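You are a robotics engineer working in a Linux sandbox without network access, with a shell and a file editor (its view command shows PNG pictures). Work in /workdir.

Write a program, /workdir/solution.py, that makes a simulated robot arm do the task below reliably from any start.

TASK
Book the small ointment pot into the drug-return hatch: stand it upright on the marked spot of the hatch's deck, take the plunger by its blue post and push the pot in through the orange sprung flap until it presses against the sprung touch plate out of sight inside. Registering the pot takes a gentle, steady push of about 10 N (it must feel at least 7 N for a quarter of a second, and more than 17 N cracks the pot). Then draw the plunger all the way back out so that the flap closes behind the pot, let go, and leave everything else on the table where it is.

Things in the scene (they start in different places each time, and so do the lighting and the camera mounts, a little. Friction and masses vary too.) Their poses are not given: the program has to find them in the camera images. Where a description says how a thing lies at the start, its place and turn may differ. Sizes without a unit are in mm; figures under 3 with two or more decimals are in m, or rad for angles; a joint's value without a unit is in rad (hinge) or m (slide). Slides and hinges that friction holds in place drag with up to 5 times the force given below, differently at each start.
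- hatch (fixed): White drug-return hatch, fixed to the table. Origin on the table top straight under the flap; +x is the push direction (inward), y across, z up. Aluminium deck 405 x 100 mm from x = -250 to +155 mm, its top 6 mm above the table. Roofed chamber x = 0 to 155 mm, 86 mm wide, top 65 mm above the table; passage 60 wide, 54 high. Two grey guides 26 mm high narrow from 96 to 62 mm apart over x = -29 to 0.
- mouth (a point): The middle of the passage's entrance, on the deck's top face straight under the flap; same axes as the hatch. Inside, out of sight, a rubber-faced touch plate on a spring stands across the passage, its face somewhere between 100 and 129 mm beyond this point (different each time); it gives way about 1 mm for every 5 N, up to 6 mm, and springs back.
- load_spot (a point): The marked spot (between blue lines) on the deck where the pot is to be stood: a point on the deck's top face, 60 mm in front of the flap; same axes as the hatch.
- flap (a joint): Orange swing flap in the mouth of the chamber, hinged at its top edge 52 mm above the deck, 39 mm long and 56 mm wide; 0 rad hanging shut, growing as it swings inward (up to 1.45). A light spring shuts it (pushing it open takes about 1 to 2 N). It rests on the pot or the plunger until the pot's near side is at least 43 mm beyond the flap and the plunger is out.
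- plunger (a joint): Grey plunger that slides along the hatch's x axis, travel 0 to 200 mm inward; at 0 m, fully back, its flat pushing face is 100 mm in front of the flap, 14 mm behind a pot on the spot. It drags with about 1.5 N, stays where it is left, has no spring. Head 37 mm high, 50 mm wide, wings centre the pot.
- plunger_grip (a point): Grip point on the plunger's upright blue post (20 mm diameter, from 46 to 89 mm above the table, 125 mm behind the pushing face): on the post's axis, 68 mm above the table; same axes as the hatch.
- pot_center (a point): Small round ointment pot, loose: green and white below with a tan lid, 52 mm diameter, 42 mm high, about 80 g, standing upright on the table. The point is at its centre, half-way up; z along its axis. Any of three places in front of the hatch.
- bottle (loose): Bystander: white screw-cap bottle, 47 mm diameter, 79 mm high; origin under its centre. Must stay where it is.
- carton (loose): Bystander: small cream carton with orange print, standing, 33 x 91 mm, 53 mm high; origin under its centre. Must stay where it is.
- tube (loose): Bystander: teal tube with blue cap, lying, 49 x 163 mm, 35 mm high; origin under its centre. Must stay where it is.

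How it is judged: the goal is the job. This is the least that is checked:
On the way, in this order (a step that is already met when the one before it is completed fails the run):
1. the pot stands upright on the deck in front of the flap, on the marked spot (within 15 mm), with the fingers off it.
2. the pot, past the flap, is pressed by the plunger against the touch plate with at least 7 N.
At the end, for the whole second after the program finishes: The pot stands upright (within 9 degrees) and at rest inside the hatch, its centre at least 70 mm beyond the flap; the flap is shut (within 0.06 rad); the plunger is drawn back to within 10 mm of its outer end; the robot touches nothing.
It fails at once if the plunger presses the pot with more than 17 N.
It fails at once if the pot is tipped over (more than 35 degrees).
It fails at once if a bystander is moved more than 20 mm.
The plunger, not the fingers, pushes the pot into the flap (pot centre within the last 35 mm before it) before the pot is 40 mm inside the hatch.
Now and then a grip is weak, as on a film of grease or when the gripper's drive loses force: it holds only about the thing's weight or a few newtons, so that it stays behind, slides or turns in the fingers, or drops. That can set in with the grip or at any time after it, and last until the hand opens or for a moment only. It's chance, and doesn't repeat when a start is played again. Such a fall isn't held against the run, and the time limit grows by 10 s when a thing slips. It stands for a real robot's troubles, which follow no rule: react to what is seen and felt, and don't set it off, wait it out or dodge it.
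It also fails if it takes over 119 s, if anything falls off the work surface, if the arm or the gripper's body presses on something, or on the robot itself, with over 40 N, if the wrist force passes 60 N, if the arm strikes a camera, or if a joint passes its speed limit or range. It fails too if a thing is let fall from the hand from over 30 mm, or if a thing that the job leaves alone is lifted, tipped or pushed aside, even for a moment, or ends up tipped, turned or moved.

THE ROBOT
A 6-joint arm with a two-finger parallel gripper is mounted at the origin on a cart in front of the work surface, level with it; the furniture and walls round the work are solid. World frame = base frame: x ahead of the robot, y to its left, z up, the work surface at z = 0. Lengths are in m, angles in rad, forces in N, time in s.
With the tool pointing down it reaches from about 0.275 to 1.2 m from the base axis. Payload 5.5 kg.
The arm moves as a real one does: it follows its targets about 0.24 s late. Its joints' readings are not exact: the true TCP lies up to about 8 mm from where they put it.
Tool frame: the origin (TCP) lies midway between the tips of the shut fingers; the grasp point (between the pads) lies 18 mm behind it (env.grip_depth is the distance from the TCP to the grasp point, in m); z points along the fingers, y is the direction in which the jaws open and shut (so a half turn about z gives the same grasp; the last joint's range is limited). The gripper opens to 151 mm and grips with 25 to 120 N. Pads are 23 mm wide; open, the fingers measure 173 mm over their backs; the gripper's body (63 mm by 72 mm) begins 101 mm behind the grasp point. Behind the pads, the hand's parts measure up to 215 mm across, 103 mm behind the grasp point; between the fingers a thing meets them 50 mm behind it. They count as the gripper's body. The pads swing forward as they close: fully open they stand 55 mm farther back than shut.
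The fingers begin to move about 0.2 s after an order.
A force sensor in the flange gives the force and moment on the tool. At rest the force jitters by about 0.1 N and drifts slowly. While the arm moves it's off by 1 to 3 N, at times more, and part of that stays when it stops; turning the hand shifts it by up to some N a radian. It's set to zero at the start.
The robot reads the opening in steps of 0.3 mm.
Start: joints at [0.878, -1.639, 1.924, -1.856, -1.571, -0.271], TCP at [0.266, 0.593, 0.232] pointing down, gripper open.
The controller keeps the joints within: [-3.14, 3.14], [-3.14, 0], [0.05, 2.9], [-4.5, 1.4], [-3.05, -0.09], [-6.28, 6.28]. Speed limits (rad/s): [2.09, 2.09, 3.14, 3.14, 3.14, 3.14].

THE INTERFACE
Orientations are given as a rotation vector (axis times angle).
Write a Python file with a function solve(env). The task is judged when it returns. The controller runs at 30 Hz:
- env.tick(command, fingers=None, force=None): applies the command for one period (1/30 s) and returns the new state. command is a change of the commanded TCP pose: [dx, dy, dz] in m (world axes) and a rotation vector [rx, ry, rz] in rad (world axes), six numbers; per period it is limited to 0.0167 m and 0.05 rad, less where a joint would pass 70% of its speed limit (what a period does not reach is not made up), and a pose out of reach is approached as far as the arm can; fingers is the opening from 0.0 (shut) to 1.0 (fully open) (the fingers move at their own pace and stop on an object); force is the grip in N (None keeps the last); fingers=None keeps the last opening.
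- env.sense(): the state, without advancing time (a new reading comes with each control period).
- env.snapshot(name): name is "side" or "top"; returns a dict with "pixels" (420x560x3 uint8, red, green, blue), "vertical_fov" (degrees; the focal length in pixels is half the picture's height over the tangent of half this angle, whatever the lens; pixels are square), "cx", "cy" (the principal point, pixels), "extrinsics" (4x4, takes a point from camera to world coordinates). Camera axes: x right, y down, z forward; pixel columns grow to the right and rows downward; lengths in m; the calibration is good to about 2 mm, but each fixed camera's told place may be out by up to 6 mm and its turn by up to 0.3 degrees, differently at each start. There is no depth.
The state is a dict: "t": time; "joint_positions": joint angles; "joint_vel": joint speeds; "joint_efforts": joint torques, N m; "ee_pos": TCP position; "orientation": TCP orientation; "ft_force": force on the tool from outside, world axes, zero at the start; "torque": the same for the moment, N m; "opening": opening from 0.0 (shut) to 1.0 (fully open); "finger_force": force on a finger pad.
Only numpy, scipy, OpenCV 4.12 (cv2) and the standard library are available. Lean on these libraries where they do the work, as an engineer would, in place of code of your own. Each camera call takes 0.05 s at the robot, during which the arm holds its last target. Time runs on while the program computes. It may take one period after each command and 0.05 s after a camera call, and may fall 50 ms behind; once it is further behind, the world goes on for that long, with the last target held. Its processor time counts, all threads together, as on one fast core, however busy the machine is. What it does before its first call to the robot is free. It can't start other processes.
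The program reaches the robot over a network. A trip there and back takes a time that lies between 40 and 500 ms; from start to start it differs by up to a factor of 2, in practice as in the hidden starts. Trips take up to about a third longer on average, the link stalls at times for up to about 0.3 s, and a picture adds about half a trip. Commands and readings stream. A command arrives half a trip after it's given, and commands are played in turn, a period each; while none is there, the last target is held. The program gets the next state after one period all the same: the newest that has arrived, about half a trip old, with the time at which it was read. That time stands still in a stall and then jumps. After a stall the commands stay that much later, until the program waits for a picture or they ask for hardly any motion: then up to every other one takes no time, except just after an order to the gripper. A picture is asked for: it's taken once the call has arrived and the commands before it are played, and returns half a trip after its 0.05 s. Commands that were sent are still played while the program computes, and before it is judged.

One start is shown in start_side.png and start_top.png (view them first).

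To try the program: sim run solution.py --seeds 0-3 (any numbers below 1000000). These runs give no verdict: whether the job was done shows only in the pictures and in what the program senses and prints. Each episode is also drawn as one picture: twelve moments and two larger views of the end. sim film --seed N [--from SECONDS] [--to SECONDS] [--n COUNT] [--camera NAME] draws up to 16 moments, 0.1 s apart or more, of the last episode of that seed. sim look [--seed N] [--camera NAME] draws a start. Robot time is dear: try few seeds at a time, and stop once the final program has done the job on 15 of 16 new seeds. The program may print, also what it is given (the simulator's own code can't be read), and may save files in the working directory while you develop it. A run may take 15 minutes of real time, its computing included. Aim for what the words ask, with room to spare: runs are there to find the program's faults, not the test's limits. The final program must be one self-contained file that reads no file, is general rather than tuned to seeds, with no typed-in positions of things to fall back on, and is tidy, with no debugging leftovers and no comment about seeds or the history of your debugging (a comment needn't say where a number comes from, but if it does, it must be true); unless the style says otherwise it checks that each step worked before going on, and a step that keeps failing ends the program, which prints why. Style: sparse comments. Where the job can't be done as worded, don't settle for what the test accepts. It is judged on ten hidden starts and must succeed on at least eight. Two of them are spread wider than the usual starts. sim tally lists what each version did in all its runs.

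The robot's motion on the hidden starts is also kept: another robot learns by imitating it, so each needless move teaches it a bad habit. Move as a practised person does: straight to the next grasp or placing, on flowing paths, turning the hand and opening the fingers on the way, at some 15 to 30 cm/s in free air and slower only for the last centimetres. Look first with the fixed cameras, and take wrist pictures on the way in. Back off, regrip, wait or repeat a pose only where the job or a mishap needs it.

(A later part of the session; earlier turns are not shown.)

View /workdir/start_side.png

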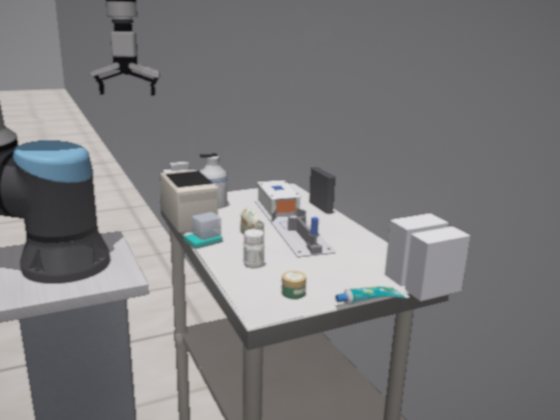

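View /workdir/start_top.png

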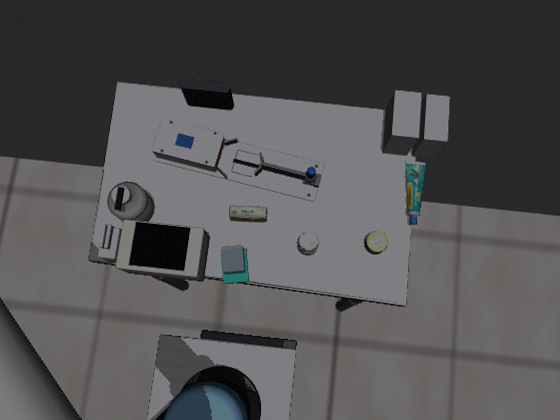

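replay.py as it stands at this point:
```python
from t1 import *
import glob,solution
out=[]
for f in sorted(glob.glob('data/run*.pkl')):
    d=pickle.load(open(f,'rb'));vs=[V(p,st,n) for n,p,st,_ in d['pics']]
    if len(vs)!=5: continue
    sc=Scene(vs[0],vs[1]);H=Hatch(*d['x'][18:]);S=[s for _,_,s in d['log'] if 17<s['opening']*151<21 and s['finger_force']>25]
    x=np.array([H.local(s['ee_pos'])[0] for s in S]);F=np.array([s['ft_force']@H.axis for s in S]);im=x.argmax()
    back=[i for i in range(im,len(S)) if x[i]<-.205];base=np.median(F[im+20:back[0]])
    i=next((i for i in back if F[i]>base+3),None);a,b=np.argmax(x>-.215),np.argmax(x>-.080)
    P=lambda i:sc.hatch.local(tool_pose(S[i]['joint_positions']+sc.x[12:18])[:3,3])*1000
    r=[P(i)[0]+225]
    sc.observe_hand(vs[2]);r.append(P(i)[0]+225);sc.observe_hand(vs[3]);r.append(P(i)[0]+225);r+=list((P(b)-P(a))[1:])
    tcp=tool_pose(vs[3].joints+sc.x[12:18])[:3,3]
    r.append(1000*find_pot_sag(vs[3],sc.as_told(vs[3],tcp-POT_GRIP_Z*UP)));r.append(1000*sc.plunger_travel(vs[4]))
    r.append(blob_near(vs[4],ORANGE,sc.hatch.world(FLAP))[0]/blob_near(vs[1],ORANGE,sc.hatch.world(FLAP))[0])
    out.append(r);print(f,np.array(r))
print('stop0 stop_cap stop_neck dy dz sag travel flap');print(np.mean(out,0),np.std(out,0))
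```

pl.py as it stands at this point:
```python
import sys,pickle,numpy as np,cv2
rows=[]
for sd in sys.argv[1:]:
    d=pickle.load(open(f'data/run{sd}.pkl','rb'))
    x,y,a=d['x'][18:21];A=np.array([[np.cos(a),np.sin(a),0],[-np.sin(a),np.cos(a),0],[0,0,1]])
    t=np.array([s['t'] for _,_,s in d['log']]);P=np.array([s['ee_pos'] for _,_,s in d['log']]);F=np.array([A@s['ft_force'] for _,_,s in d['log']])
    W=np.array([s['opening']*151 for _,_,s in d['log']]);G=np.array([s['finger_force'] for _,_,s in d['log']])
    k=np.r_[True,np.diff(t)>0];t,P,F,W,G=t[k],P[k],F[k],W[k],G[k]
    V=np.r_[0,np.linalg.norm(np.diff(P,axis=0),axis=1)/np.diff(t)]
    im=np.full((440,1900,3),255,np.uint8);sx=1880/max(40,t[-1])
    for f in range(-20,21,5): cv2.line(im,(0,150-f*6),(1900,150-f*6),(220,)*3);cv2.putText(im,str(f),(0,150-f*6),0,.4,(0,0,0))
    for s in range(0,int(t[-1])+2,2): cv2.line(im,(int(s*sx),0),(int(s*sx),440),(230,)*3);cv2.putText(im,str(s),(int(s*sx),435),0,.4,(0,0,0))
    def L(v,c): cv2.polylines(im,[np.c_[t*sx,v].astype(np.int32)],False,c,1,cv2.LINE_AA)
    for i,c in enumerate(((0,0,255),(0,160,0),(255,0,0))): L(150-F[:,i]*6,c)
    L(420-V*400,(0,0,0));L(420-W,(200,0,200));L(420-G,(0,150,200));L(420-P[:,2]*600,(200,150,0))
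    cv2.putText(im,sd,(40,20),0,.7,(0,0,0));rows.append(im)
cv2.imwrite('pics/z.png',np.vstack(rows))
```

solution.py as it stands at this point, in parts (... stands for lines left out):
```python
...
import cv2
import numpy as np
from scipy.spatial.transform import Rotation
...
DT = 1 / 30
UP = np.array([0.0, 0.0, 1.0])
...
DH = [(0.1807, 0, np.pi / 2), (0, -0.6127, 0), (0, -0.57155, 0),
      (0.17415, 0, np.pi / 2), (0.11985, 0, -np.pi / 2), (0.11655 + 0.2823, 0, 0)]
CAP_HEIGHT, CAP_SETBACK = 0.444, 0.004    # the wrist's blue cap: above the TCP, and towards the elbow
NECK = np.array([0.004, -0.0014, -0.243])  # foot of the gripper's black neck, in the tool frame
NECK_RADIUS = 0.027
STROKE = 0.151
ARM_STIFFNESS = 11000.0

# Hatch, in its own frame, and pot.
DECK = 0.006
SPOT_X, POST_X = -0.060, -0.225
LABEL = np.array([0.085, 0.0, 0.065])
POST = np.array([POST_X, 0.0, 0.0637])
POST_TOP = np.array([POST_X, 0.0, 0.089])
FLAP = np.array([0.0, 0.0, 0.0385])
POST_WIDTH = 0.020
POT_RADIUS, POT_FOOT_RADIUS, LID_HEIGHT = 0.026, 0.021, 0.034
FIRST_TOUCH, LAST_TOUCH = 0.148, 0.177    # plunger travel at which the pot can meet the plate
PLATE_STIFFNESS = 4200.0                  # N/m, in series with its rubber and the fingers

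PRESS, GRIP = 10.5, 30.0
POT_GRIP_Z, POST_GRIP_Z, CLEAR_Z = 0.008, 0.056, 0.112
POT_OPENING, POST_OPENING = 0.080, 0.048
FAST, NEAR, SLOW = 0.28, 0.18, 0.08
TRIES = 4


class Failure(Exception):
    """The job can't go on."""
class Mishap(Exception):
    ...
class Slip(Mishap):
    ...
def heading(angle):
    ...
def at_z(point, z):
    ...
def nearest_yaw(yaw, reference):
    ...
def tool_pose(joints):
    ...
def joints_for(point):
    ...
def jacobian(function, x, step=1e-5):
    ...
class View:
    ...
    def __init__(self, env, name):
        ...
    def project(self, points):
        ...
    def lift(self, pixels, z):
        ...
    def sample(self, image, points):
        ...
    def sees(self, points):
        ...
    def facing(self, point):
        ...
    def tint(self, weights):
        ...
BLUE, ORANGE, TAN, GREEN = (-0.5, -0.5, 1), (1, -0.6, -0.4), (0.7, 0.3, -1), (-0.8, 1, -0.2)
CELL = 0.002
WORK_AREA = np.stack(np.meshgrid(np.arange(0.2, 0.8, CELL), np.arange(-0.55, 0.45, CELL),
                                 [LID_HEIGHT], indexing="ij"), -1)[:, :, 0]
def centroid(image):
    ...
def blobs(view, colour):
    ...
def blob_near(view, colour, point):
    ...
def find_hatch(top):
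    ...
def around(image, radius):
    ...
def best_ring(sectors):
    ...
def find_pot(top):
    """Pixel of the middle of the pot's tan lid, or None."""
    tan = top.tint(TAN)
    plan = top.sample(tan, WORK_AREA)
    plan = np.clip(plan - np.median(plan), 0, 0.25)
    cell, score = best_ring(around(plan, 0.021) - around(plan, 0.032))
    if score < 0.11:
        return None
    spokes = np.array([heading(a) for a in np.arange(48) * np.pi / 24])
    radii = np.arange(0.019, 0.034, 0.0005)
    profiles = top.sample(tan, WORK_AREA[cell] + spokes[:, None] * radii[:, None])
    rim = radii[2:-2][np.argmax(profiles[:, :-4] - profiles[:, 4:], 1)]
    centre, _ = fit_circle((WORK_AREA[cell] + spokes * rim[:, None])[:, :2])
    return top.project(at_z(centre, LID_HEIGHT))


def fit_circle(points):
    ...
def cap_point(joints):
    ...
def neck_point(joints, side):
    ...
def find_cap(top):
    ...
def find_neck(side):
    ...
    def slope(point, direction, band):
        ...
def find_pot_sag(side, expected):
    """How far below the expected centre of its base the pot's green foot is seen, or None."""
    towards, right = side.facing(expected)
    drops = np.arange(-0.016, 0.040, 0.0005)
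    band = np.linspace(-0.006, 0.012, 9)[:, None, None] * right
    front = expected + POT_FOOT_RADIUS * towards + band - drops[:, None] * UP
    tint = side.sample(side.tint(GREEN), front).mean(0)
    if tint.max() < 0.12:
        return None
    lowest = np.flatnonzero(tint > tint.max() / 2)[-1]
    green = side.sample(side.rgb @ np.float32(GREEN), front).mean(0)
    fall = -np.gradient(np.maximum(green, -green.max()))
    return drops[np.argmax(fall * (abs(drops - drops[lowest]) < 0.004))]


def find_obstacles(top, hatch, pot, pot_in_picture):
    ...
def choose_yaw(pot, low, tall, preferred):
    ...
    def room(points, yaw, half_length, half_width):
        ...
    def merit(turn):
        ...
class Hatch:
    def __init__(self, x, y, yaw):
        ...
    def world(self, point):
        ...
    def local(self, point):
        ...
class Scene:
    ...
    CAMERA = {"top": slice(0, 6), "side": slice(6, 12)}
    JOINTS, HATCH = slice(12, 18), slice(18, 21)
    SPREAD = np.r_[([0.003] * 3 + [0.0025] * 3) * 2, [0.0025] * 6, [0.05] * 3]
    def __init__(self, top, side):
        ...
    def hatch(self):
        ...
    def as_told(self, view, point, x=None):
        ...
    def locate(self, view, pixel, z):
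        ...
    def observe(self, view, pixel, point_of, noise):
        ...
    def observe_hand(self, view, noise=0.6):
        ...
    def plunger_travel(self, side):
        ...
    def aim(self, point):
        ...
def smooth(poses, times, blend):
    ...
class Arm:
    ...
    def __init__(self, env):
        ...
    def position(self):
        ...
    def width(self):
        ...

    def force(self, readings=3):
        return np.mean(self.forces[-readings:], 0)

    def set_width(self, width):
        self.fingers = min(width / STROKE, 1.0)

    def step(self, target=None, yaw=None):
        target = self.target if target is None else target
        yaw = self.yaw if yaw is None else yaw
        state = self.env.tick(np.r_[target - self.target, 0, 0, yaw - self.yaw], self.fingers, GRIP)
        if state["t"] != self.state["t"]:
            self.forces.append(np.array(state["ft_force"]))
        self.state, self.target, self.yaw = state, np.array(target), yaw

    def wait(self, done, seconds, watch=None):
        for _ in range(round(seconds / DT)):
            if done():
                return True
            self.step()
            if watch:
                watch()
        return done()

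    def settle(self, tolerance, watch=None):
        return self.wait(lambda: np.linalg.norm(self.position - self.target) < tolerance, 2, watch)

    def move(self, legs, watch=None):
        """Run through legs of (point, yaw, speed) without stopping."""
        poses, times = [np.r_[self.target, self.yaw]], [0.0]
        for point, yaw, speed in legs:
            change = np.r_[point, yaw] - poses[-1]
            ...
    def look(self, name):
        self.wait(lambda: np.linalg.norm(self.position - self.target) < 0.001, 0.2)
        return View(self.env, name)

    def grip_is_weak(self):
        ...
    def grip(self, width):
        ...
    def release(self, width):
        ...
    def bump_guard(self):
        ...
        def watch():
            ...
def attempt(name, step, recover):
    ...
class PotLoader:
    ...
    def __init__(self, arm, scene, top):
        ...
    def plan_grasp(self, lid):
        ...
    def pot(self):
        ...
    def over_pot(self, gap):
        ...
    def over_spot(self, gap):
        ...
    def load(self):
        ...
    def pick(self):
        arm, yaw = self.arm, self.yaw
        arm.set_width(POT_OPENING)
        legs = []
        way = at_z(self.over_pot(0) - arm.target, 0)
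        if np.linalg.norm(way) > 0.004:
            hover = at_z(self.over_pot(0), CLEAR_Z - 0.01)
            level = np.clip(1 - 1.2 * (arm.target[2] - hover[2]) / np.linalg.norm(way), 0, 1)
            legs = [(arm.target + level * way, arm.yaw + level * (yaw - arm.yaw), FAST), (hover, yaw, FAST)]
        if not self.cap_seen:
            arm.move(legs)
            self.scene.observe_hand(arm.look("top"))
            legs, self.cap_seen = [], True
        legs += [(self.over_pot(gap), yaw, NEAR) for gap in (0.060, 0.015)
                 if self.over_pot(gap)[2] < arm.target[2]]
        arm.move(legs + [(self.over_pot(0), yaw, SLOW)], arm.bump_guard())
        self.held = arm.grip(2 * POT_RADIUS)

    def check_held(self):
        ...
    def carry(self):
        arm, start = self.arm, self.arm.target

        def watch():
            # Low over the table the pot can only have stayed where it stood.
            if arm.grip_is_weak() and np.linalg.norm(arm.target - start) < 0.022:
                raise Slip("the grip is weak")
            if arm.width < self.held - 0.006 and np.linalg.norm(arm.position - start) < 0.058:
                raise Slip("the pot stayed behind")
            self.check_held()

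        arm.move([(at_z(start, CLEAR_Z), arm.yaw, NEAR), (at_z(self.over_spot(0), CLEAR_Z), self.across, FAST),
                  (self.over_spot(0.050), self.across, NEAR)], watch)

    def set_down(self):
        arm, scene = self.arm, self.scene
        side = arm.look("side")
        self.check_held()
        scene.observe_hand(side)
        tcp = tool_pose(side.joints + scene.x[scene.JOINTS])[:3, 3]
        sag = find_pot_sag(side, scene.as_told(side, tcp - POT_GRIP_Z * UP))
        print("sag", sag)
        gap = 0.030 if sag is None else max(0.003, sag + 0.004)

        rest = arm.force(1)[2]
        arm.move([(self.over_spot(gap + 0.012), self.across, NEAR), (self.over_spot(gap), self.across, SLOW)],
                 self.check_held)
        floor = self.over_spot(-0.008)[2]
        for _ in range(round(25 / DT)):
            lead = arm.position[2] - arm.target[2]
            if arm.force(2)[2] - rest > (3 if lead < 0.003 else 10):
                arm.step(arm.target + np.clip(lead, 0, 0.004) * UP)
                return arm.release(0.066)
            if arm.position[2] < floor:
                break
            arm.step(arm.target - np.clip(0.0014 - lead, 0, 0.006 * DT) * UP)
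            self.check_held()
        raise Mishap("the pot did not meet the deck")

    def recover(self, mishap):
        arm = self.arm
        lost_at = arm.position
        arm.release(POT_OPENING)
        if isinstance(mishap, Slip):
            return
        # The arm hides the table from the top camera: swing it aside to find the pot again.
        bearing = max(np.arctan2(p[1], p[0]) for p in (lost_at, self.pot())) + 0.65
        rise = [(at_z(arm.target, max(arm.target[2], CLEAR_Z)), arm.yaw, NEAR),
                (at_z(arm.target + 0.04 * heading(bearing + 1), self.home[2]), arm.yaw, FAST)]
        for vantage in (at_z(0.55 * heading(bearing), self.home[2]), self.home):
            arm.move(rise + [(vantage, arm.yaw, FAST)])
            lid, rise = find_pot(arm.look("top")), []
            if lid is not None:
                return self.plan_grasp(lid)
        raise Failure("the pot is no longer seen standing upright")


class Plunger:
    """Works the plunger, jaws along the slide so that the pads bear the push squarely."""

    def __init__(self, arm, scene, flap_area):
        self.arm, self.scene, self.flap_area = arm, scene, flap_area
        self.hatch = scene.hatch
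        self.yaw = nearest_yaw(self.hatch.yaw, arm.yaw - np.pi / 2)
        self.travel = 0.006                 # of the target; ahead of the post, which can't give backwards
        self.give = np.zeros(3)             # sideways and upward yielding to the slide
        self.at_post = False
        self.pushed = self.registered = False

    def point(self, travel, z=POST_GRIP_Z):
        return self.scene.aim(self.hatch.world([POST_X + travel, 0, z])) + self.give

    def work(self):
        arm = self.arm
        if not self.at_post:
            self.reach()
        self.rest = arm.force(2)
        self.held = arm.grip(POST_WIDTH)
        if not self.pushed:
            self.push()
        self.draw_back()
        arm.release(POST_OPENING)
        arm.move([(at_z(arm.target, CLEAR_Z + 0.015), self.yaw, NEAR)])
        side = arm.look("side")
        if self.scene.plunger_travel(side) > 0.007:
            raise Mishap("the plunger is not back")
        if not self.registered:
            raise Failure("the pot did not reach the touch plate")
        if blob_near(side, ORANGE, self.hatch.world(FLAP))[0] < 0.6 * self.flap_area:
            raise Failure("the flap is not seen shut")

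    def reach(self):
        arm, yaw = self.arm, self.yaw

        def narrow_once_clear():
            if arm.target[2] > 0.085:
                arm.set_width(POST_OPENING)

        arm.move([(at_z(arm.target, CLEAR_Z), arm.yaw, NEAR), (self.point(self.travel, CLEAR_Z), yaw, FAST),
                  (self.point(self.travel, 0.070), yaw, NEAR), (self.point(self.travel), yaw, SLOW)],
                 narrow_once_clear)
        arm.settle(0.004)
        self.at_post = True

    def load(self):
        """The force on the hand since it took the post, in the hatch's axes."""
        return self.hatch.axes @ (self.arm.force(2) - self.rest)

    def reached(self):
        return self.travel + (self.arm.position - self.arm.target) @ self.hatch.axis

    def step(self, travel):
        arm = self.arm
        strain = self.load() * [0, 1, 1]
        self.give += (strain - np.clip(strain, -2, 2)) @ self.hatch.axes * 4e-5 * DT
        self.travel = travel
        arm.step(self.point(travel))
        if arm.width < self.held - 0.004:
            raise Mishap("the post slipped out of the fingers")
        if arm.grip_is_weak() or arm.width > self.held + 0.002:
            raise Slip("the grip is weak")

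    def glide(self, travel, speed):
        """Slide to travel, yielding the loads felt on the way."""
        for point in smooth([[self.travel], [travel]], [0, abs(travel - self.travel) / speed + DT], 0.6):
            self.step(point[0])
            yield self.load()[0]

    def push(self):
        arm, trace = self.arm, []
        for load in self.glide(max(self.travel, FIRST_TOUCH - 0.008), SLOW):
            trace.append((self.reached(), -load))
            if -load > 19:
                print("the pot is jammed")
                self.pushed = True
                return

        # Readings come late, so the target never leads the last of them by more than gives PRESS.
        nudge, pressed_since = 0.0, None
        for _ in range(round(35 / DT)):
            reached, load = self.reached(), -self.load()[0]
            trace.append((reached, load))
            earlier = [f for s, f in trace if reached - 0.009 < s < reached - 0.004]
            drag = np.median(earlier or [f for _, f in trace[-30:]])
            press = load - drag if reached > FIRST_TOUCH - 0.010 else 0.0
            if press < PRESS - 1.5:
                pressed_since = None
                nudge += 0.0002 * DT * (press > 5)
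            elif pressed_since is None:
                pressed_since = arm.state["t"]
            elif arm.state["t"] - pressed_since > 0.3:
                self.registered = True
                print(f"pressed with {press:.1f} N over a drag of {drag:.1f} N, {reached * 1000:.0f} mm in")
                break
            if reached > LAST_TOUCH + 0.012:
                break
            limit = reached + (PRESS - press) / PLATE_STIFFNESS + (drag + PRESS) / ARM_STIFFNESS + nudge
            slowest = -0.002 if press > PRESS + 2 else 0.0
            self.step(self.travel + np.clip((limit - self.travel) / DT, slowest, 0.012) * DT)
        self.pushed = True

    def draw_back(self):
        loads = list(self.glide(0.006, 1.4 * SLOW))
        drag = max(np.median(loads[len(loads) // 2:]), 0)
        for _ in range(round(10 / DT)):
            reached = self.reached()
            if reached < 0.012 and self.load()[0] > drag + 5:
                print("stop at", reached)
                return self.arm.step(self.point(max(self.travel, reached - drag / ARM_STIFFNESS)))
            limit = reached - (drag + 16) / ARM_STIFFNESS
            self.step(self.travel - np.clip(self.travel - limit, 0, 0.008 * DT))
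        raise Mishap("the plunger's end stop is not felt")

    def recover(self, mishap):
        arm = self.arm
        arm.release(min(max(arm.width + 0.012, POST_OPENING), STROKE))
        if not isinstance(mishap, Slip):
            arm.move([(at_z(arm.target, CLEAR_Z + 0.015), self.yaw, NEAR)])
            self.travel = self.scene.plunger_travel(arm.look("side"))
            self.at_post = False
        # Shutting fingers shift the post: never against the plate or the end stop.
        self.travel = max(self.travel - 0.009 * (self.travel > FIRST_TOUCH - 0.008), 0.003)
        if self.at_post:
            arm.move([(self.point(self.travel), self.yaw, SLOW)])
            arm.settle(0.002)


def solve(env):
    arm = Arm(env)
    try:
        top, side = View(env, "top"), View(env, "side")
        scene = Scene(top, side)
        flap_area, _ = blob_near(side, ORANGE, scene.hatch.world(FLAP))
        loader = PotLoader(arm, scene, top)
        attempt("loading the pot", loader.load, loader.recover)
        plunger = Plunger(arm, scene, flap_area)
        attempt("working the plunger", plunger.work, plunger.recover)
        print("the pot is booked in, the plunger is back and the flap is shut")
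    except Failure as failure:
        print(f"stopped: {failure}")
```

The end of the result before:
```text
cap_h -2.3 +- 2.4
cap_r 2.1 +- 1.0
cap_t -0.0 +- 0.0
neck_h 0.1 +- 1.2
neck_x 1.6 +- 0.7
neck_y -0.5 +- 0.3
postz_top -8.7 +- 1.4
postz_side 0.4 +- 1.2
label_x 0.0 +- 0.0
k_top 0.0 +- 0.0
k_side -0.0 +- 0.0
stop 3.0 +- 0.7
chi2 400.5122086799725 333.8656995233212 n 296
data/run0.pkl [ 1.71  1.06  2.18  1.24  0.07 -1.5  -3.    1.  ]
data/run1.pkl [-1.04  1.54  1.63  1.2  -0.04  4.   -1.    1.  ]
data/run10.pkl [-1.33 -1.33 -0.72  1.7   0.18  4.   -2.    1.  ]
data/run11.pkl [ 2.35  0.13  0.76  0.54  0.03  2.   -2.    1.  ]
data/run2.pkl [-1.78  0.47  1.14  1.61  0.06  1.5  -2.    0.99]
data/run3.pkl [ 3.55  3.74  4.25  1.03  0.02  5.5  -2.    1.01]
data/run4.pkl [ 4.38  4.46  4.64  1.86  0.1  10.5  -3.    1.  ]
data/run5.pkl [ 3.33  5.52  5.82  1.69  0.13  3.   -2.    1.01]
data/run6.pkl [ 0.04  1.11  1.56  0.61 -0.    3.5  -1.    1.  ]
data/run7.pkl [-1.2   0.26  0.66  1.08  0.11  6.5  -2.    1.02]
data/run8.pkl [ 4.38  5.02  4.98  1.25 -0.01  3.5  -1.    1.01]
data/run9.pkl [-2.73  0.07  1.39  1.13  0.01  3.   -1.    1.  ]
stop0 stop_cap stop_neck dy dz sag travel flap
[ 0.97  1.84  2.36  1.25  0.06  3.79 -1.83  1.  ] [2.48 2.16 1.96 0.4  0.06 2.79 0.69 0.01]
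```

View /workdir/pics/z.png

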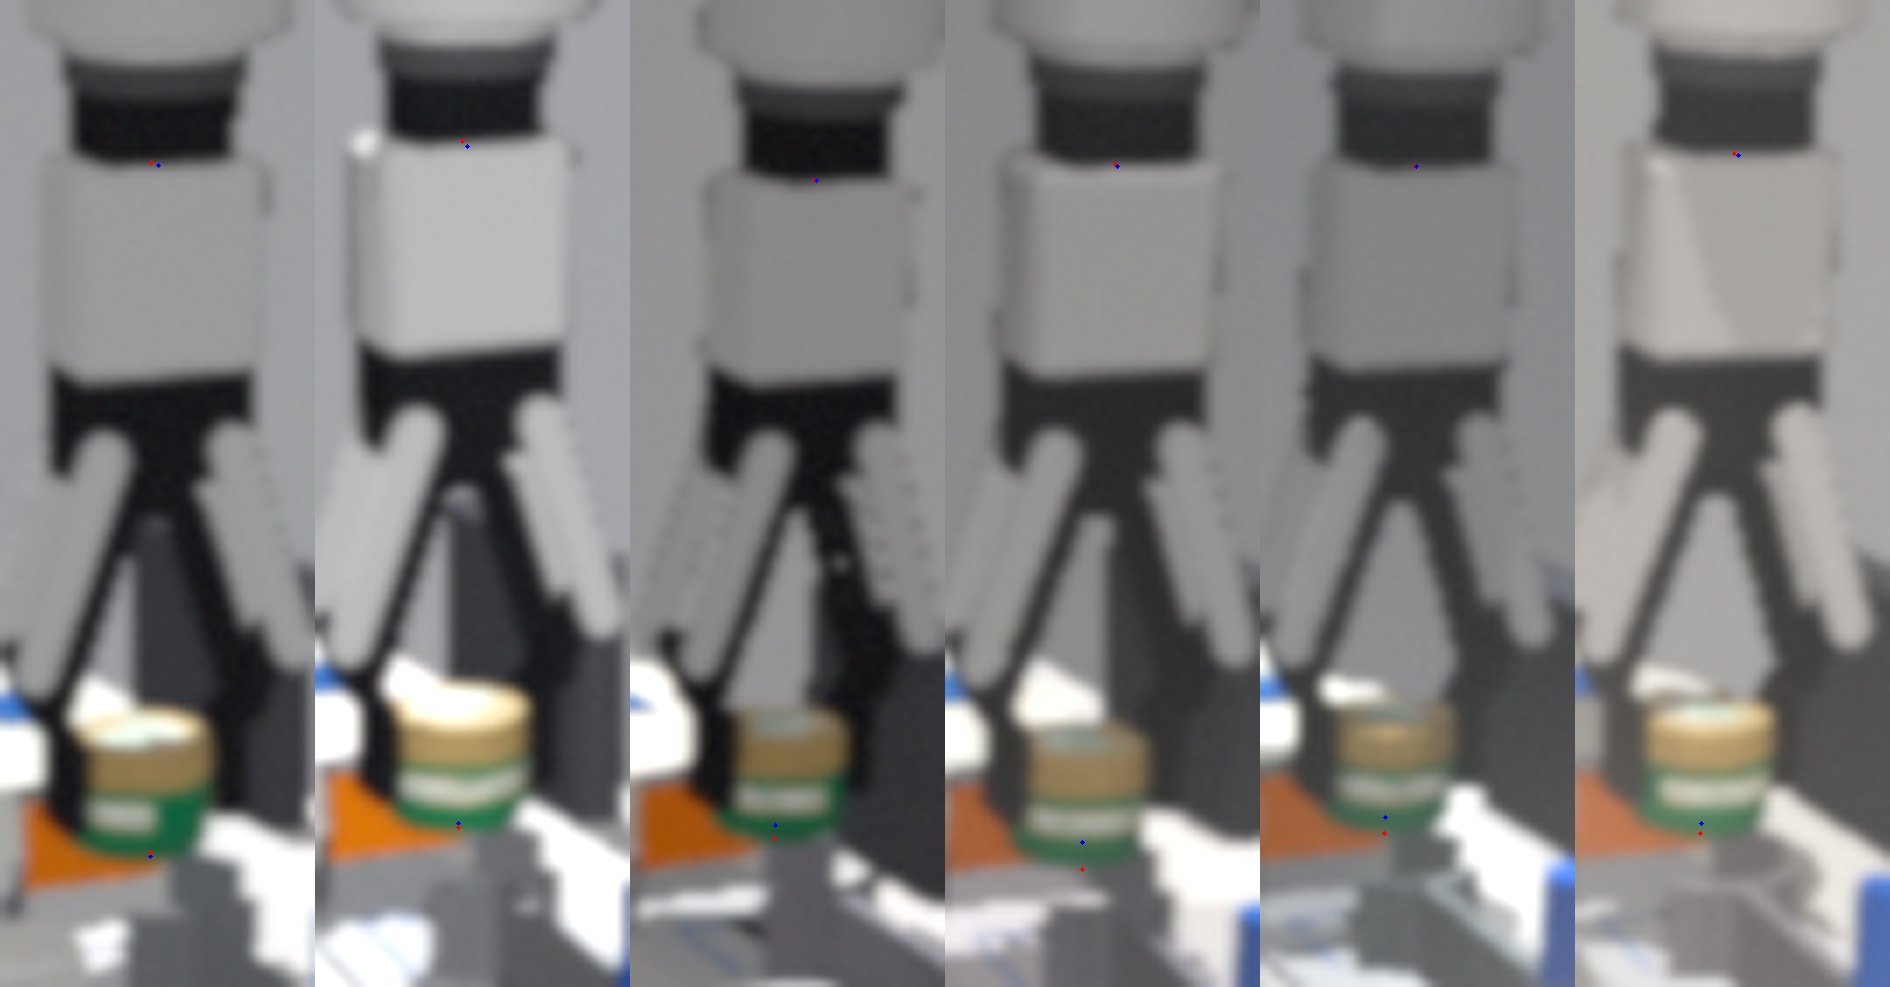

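```bash
cd /workdir; python3 - <<'E'
s=open('solution.py').read()
def rep(a,b):
    global s
    assert s.count(a)==1,(a,s.count(a)); s=s.replace(a,b)
rep("POST = np.array([POST_X, 0.0, 0.0637])\nPOST_TOP = np.array([POST_X, 0.0, 0.089])\n",
    "POST = np.array([POST_X, 0.0, 0.064])       # middle of the post's blue patch from the side\nPOST_TOP = np.array([POST_X, 0.0, 0.081])   # middle of its lit end from above\n")
rep("POT_RADIUS, POT_FOOT_RADIUS, LID_HEIGHT = 0.026, 0.021, 0.034","POT_RADIUS, LID_HEIGHT = 0.026, 0.034")
rep("POT_FOOT_RADIUS * towards","POT_RADIUS * towards")
rep('        print("sag", sag)\n','')
rep("max(0.003, sag + 0.004)","max(0.003, sag + 0.002)")
rep("POT_OPENING, POST_OPENING = 0.080, 0.048","POT_OPENING, POST_OPENING = 0.080, 0.054\nSTOP_MARGIN = 0.006                       # kept from the end stop and from FIRST_TOUCH unless creeping")
rep("score < 0.11","score < 0.09")
rep('''        state = self.env.tick(np.r_[target - self.target, 0, 0, yaw - self.yaw], self.fingers, GRIP)
        if state["t"] != self.state["t"]:
            self.forces.append(np.array(state["ft_force"]))
        self.state, self.target, self.yaw = state, np.array(target), yaw
''','''        self.take(self.env.tick(np.r_[target - self.target, 0, 0, yaw - self.yaw], self.fingers, GRIP))
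        self.target, self.yaw = np.array(target), yaw
''')
rep('''    def step(self, target=None''','''    def take(self, state):
        if state["t"] != self.state["t"]:
            self.forces.append(np.array(state["ft_force"]))
        self.state = state

    def step(self, target=None''')
rep('''    def wait(self, done, seconds, watch=None):''','''    def wait(self, done, seconds):''')
rep('''            self.step()
            if watch:
                watch()
''','''            self.step()
''')
rep('''    def settle(self, tolerance, watch=None):
        return self.wait(lambda: np.linalg.norm(self.position - self.target) < tolerance, 2, watch)
''','''    def settle(self, tolerance, seconds=2):
        self.wait(lambda: np.linalg.norm(self.position - self.target) < tolerance, seconds)

    def legs_to(self, hover, yaw):
        """Legs to a point above the work: straight up and across, or across and slanting down."""
        way = at_z(hover - self.target, 0)
        drop = self.target[2] - hover[2]
        if drop <= 0:
            return [(at_z(self.target, hover[2]), self.yaw, NEAR), (hover, yaw, FAST)]
        level = max(1 - 1.2 * drop / (np.linalg.norm(way) + 1e-6), 0)
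        return [(self.target + level * way, self.yaw + level * (yaw - self.yaw), FAST), (hover, yaw, FAST)]
''')
rep('''        self.wait(lambda: np.linalg.norm(self.position - self.target) < 0.001, 0.2)
        return View(self.env, name)
''','''        self.settle(0.001, 0.2)
        view = View(self.env, name)
        self.take(self.env.sense())
        return view
''')
a=s.index("        legs = []\n");b=s.index("        if not self.cap_seen")
s=s[:a]+'''        legs = arm.legs_to(at_z(self.over_pot(0), min(arm.target[2], CLEAR_Z - 0.010)), yaw)
'''+s[b:]
rep('''        arm.move([(at_z(start, CLEAR_Z), arm.yaw, NEAR), (at_z(self.over_spot(0), CLEAR_Z), self.across, FAST),
                  (self.over_spot(0.050), self.across, NEAR)], watch)''','''        legs = arm.legs_to(at_z(self.over_spot(0), CLEAR_Z), self.across)
        arm.move(legs + [(self.over_spot(0.050), self.across, NEAR)], watch)''')
a=s.index("        rise = [(at_z(arm.target, max");b=s.index('        raise Failure("the pot is no longer')
s=s[:a]+'''        for vantage in (at_z(0.55 * heading(bearing), self.home[2]), self.home):
            arm.move(arm.legs_to(vantage, arm.yaw))
            lid = find_pot(arm.look("top"))
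            if lid is not None:
                return self.plan_grasp(lid)
'''+s[b:]
a=s.index("class Plunger:");b=s.index("def solve(env)")
s=s[:a]+'''class Plunger:
    """Works the plunger, jaws along the slide so that the pads bear the push squarely."""

    def __init__(self, arm, scene, flap_area):
        self.arm, self.scene, self.flap_area = arm, scene, flap_area
        self.hatch = scene.hatch
        self.yaw = nearest_yaw(self.hatch.yaw, arm.yaw - np.pi / 2)
        self.travel = STOP_MARGIN           # where the hand is told to be, as plunger travel
        self.give = np.zeros(3)             # how far it has yielded, sideways and up, to the slide
        self.at_post = self.pushed = self.registered = False

    def point(self, travel, z=POST_GRIP_Z):
        return self.scene.aim(self.hatch.world([POST_X + travel, 0, z])) + self.give

    def near_plate(self):
        return self.travel > FIRST_TOUCH - 0.016

    def work(self):
        arm = self.arm
        if not self.at_post:
            self.reach()
        self.rest = arm.force(2)
        self.held = arm.grip(POST_WIDTH)
        if not self.pushed:
            self.registered = self.push()
            self.pushed = True
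        self.draw_back()
        arm.release(POST_OPENING)
        side = self.rise_and_look()
        if self.scene.plunger_travel(side) > 0.007:
            raise Mishap("the plunger is not back")
        if not self.registered:
            raise Failure("the pot could not be pressed against the touch plate")
        if blob_near(side, ORANGE, self.hatch.world(FLAP))[0] < 0.6 * self.flap_area:
            raise Failure("the flap is not seen shut")

    def reach(self):
        arm, yaw = self.arm, self.yaw
        bump = arm.bump_guard()

        def watch():
            if arm.target[2] > 0.085:
                arm.set_width(POST_OPENING)
            bump()

        legs = arm.legs_to(self.point(self.travel, CLEAR_Z), yaw)
        arm.move(legs + [(self.point(self.travel, 0.070), yaw, NEAR), (self.point(self.travel), yaw, SLOW)],
                 watch)
        arm.settle(0.004)
        self.at_post = True

    def rise_and_look(self):
        self.at_post = False
        self.arm.move([(at_z(self.arm.target, CLEAR_Z + 0.015), self.arm.yaw, NEAR)])
        return self.arm.look("side")

    def load(self):
        """The force on the hand since it took the post, in the hatch's axes."""
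        return self.hatch.axes @ (self.arm.force(2) - self.rest)

    def reached(self):
        return self.travel + (self.arm.position - self.arm.target) @ self.hatch.axis

    def step(self, travel):
        arm = self.arm
        strain = self.load() * [0, 1, 1]
        self.give += (strain - np.clip(strain, -2, 2)) @ self.hatch.axes * 4e-5 * DT
        self.travel = travel
        arm.step(self.point(travel))
        if arm.width < self.held - 0.004:
            raise Mishap("the post slipped out of the fingers")
        if arm.grip_is_weak() or arm.width > self.held + 0.002:
            raise Slip("the grip is weak")

    def ramp(self, travel, speed):
        return smooth([[self.travel], [travel]], [0, abs(travel - self.travel) / speed + DT], 0.6)[:, 0]

    def push(self):
        """Push the pot in and press it on the plate; returns whether it was pressed."""
        arm = self.arm
        if self.near_plate():               # a run-up, to feel the drag before the plate
            for travel in self.ramp(self.travel - 0.008, SLOW):
                self.step(travel)
            arm.settle(0.0015)
        start, trace = self.travel, []

        def feel():
            reached, load = self.reached(), -self.load()[0]
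            if reached > start + 0.0015:
                trace.append((reached, load))
            return reached, load

        for travel in self.ramp(max(start, FIRST_TOUCH - STOP_MARGIN), SLOW):
            self.step(travel)
            if feel()[1] > 20:
                return False

        # Readings come late, so the target never leads the last of them by more than gives PRESS.
        nudge, pressed_since = 0.0, None
        for _ in range(round(35 / DT)):
            reached, load = feel()
            if reached > LAST_TOUCH + 0.015:
                break
            drag = np.median([f for s, f in trace if 0.004 < reached - s < 0.009] or [load])
            press = load - drag if reached > FIRST_TOUCH - 0.010 else 0.0
            if press < PRESS - 1.5:
                pressed_since = None
                nudge += 0.0002 * DT * (press > 5)
            elif pressed_since is None:
                pressed_since = arm.state["t"]
            elif arm.state["t"] - pressed_since > 0.3:
                print(f"pressed with {press:.1f} N over a drag of {drag:.1f} N, {reached * 1000:.0f} mm in")
                return True
            limit = reached + (PRESS - press) / PLATE_STIFFNESS + (drag + PRESS) / ARM_STIFFNESS + nudge
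            slowest = -0.002 if press > PRESS + 2 else 0.0
            self.step(self.travel + np.clip((limit - self.travel) / DT, slowest, 0.012) * DT)
        return False

    def draw_back(self):
        """Retrace the slide, then creep until its end stop is felt."""
        slant, loads = self.give / max(self.travel, 0.1), []
        for travel in self.ramp(STOP_MARGIN, 1.5 * SLOW):
            self.give += slant * (travel - self.travel)
            self.step(travel)
            loads.append(self.load()[0])
        drag = np.clip(np.median(loads[len(loads) // 2:]), 0, 10)
        for _ in range(round(10 / DT)):
            reached = self.reached()
            if reached < 0.012 and self.load()[0] > drag + 5:
                return self.arm.step(self.point(max(self.travel, reached - drag / ARM_STIFFNESS)))
            limit = reached - (drag + 16) / ARM_STIFFNESS
            self.step(self.travel - np.clip(self.travel - limit, 0, 0.008 * DT))
        raise Mishap("the plunger's end stop is not felt")

    def recover(self, mishap):
        arm = self.arm
        arm.release(np.clip(arm.width + 0.012, POST_OPENING, STROKE))
        if not isinstance(mishap, Slip):
            self.travel = self.scene.plunger_travel(self.rise_and_look()) + 0.002
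        # Shutting fingers shift the post: never against the plate or the end stop.
        self.travel = max(self.travel - 0.005 * self.near_plate(), STOP_MARGIN)
        if self.at_post:
            arm.move([(self.point(self.travel), self.yaw, SLOW)])
            arm.settle(0.002)


'''+s[b:]
open('solution.py','w').write(s)
E
python3 replay.py | tail -2
cat > fault.py <<'E'

# test-only: fakes mishaps in what the program reads, chosen per start
_R0=_Rec
class _Rec(_R0):
    mode=None; n=0; fake=None; done=set()
    def snapshot(s,n):
        p=_R0.snapshot(s,n)
        if s.mode is None:
            s.mode=MODES['%06d'%(abs(p['extrinsics'][0,3])*1e7%1e6)]; s.done=set(); print('mode',s.mode)
        return p
    def sense(s): return s.edit(s.env.sense())
    def edit(s,st):
        st=dict(st)
        if s.fake: st.update(s.fake)
        return st
    def once(s,k):
        if k in s.mode and k not in s.done: s.done.add(k); return True
    def tick(s,c,fingers=None,force=None):
        st=s.env.sense(); w=st['opening']*151; z=st['ee_pos'][2]
        if s.fake and fingers>0: s.fake=None; s.hold=None
        pot=48<w<53 and st['finger_force']>20; post=17<w<21 and st['finger_force']>20
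        s.n=s.n+1 if (pot or post) else 0
        if pot and s.n==2 and s.once('potweak'): s.fake={'finger_force':4.}
        if pot and s.n==1 and fingers==0 and not s.fake:
            for k,h in (('behind',.045),('midair',.108)):
                if s.once(k): s.hold=h; s.fake={'finger_force':30.,'opening':st['opening']}; break
        if getattr(s,'hold',None):
            fingers=.5
            if z>s.hold: s.fake={'finger_force':0.,'opening':.1}
        if pot and s.n>60 and z<.022 and s.once('atspot'): s.fake={'finger_force':0.,'opening':.1}
        if post and not s.fake:
            x=_J[0].hatch.local(st['ee_pos'])[0]+.225; f=st['ft_force']@_J[0].hatch.axis
            if s.n==1: s.f=[]
            s.f.append(f)
            if .05<x<.07 and s.once('mid'): s.fake={'finger_force':4.}
            elif x>.146 and len(s.f)>100 and f<s.f[-25]-5 and s.once('press'): s.fake={'finger_force':4.}
            elif x>.146 and len(s.f)>100 and f<s.f[-25]-5 and s.once('presslost'): s.fake={'opening':0.}
            elif len(s.f)>40 and .03<x<.05 and x<s.x-.002 and s.once('back'): s.fake={'finger_force':4.}
            elif len(s.f)>40 and .08<x<.1 and x<s.x-.002 and s.once('backlost'): s.fake={'opening':0.}
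            s.x=x
        return s.edit(_R0.tick(s,c,fingers,force))
MODES={'029881':('potweak','mid','back'),'027643':('behind','press'),'890362':('midair','presslost'),'042865':('atspot','backlost')}
E
cat solution.py rec.py fault.py > dev.py; sim run dev.py --seeds 0-3; for p in 029881:100 027643:101 890362:102 042865:103; do mv data/r${p%:*}.pkl data/run${p#*:}.pkl; done; python3 pl.py 100 101 102 103; mkdir -p fdata; mv data/run10[0-3].pkl fdata
```

View /workdir/pics/z.png

```text
stop0 stop_cap stop_neck dy dz sag travel flap
[ 0.67  1.75  1.95  0.17  0.05  1.96 -1.08  1.  ] [2.47 2.1  1.92 0.38 0.07 2.78 0.76 0.01]
seed 0: ran (42.04 s, 0.12 s of it while the program computed)
  peaks (forces smoothed over 0.04 s; joint_speed as a share of its limit): {'wrist_N': 16.65, 'joint_speed': 0.36}
  printed:
    mode ('potweak', 'mid', 'back')
    loading the pot: the grip is weak
    working the plunger: the grip is weak
    pressed with 10.4 N over a drag of 5.6 N, 179 mm in
    working the plunger: the grip is weak
    the pot is booked in, the plunger is back and the flap is shut
    KEY 029881
seed 1: ran (44.89 s, 0.11 s of it while the program computed)
  peaks (forces smoothed over 0.04 s; joint_speed as a share of its limit): {'wrist_N': 19.62, 'joint_speed': 0.37}
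  printed:
    mode ('behind', 'press')
    loading the pot: the pot stayed behind
    working the plunger: the grip is weak
    pressed with 10.2 N over a drag of 6.9 N, 163 mm in
    the pot is booked in, the plunger is back and the flap is shut
    KEY 027643
seed 2: ran (56.02 s, 0.12 s of it while the program computed)
  peaks (forces smoothed over 0.04 s; joint_speed as a share of its limit): {'wrist_N': 21.95, 'joint_speed': 0.46}
  printed:
    mode ('midair', 'presslost')
    loading the pot: the pot slipped out of the fingers
    loading the pot: the grip is weak
    working the plunger: the post slipped out of the fingers
    pressed with 10.2 N over a drag of 4.2 N, 171 mm in
    the pot is booked in, the plunger is back and the flap is shut
    KEY 890362
seed 3: ran (37.46 s, 0.11 s of it while the program computed)
  peaks (forces smoothed over 0.04 s; joint_speed as a share of its limit): {'wrist_N': 20.07, 'joint_speed': 0.47}
  printed:
    mode ('atspot', 'backlost')
    loading the pot: the pot slipped out of the fingers
    pressed with 10.2 N over a drag of 7.7 N, 159 mm in
    working the plunger: the post slipped out of the fingers
    the pot is booked in, the plunger is back and the flap is shut
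    KEY 042865
seed 0 drawn, picture: /workdir/pics/film_42_0.png
seed 1 drawn, picture: /workdir/pics/film_42_1.png
seed 2 drawn, picture: /workdir/pics/film_42_2.png
seed 3 drawn, picture: /workdir/pics/film_42_3.png
4 run
```

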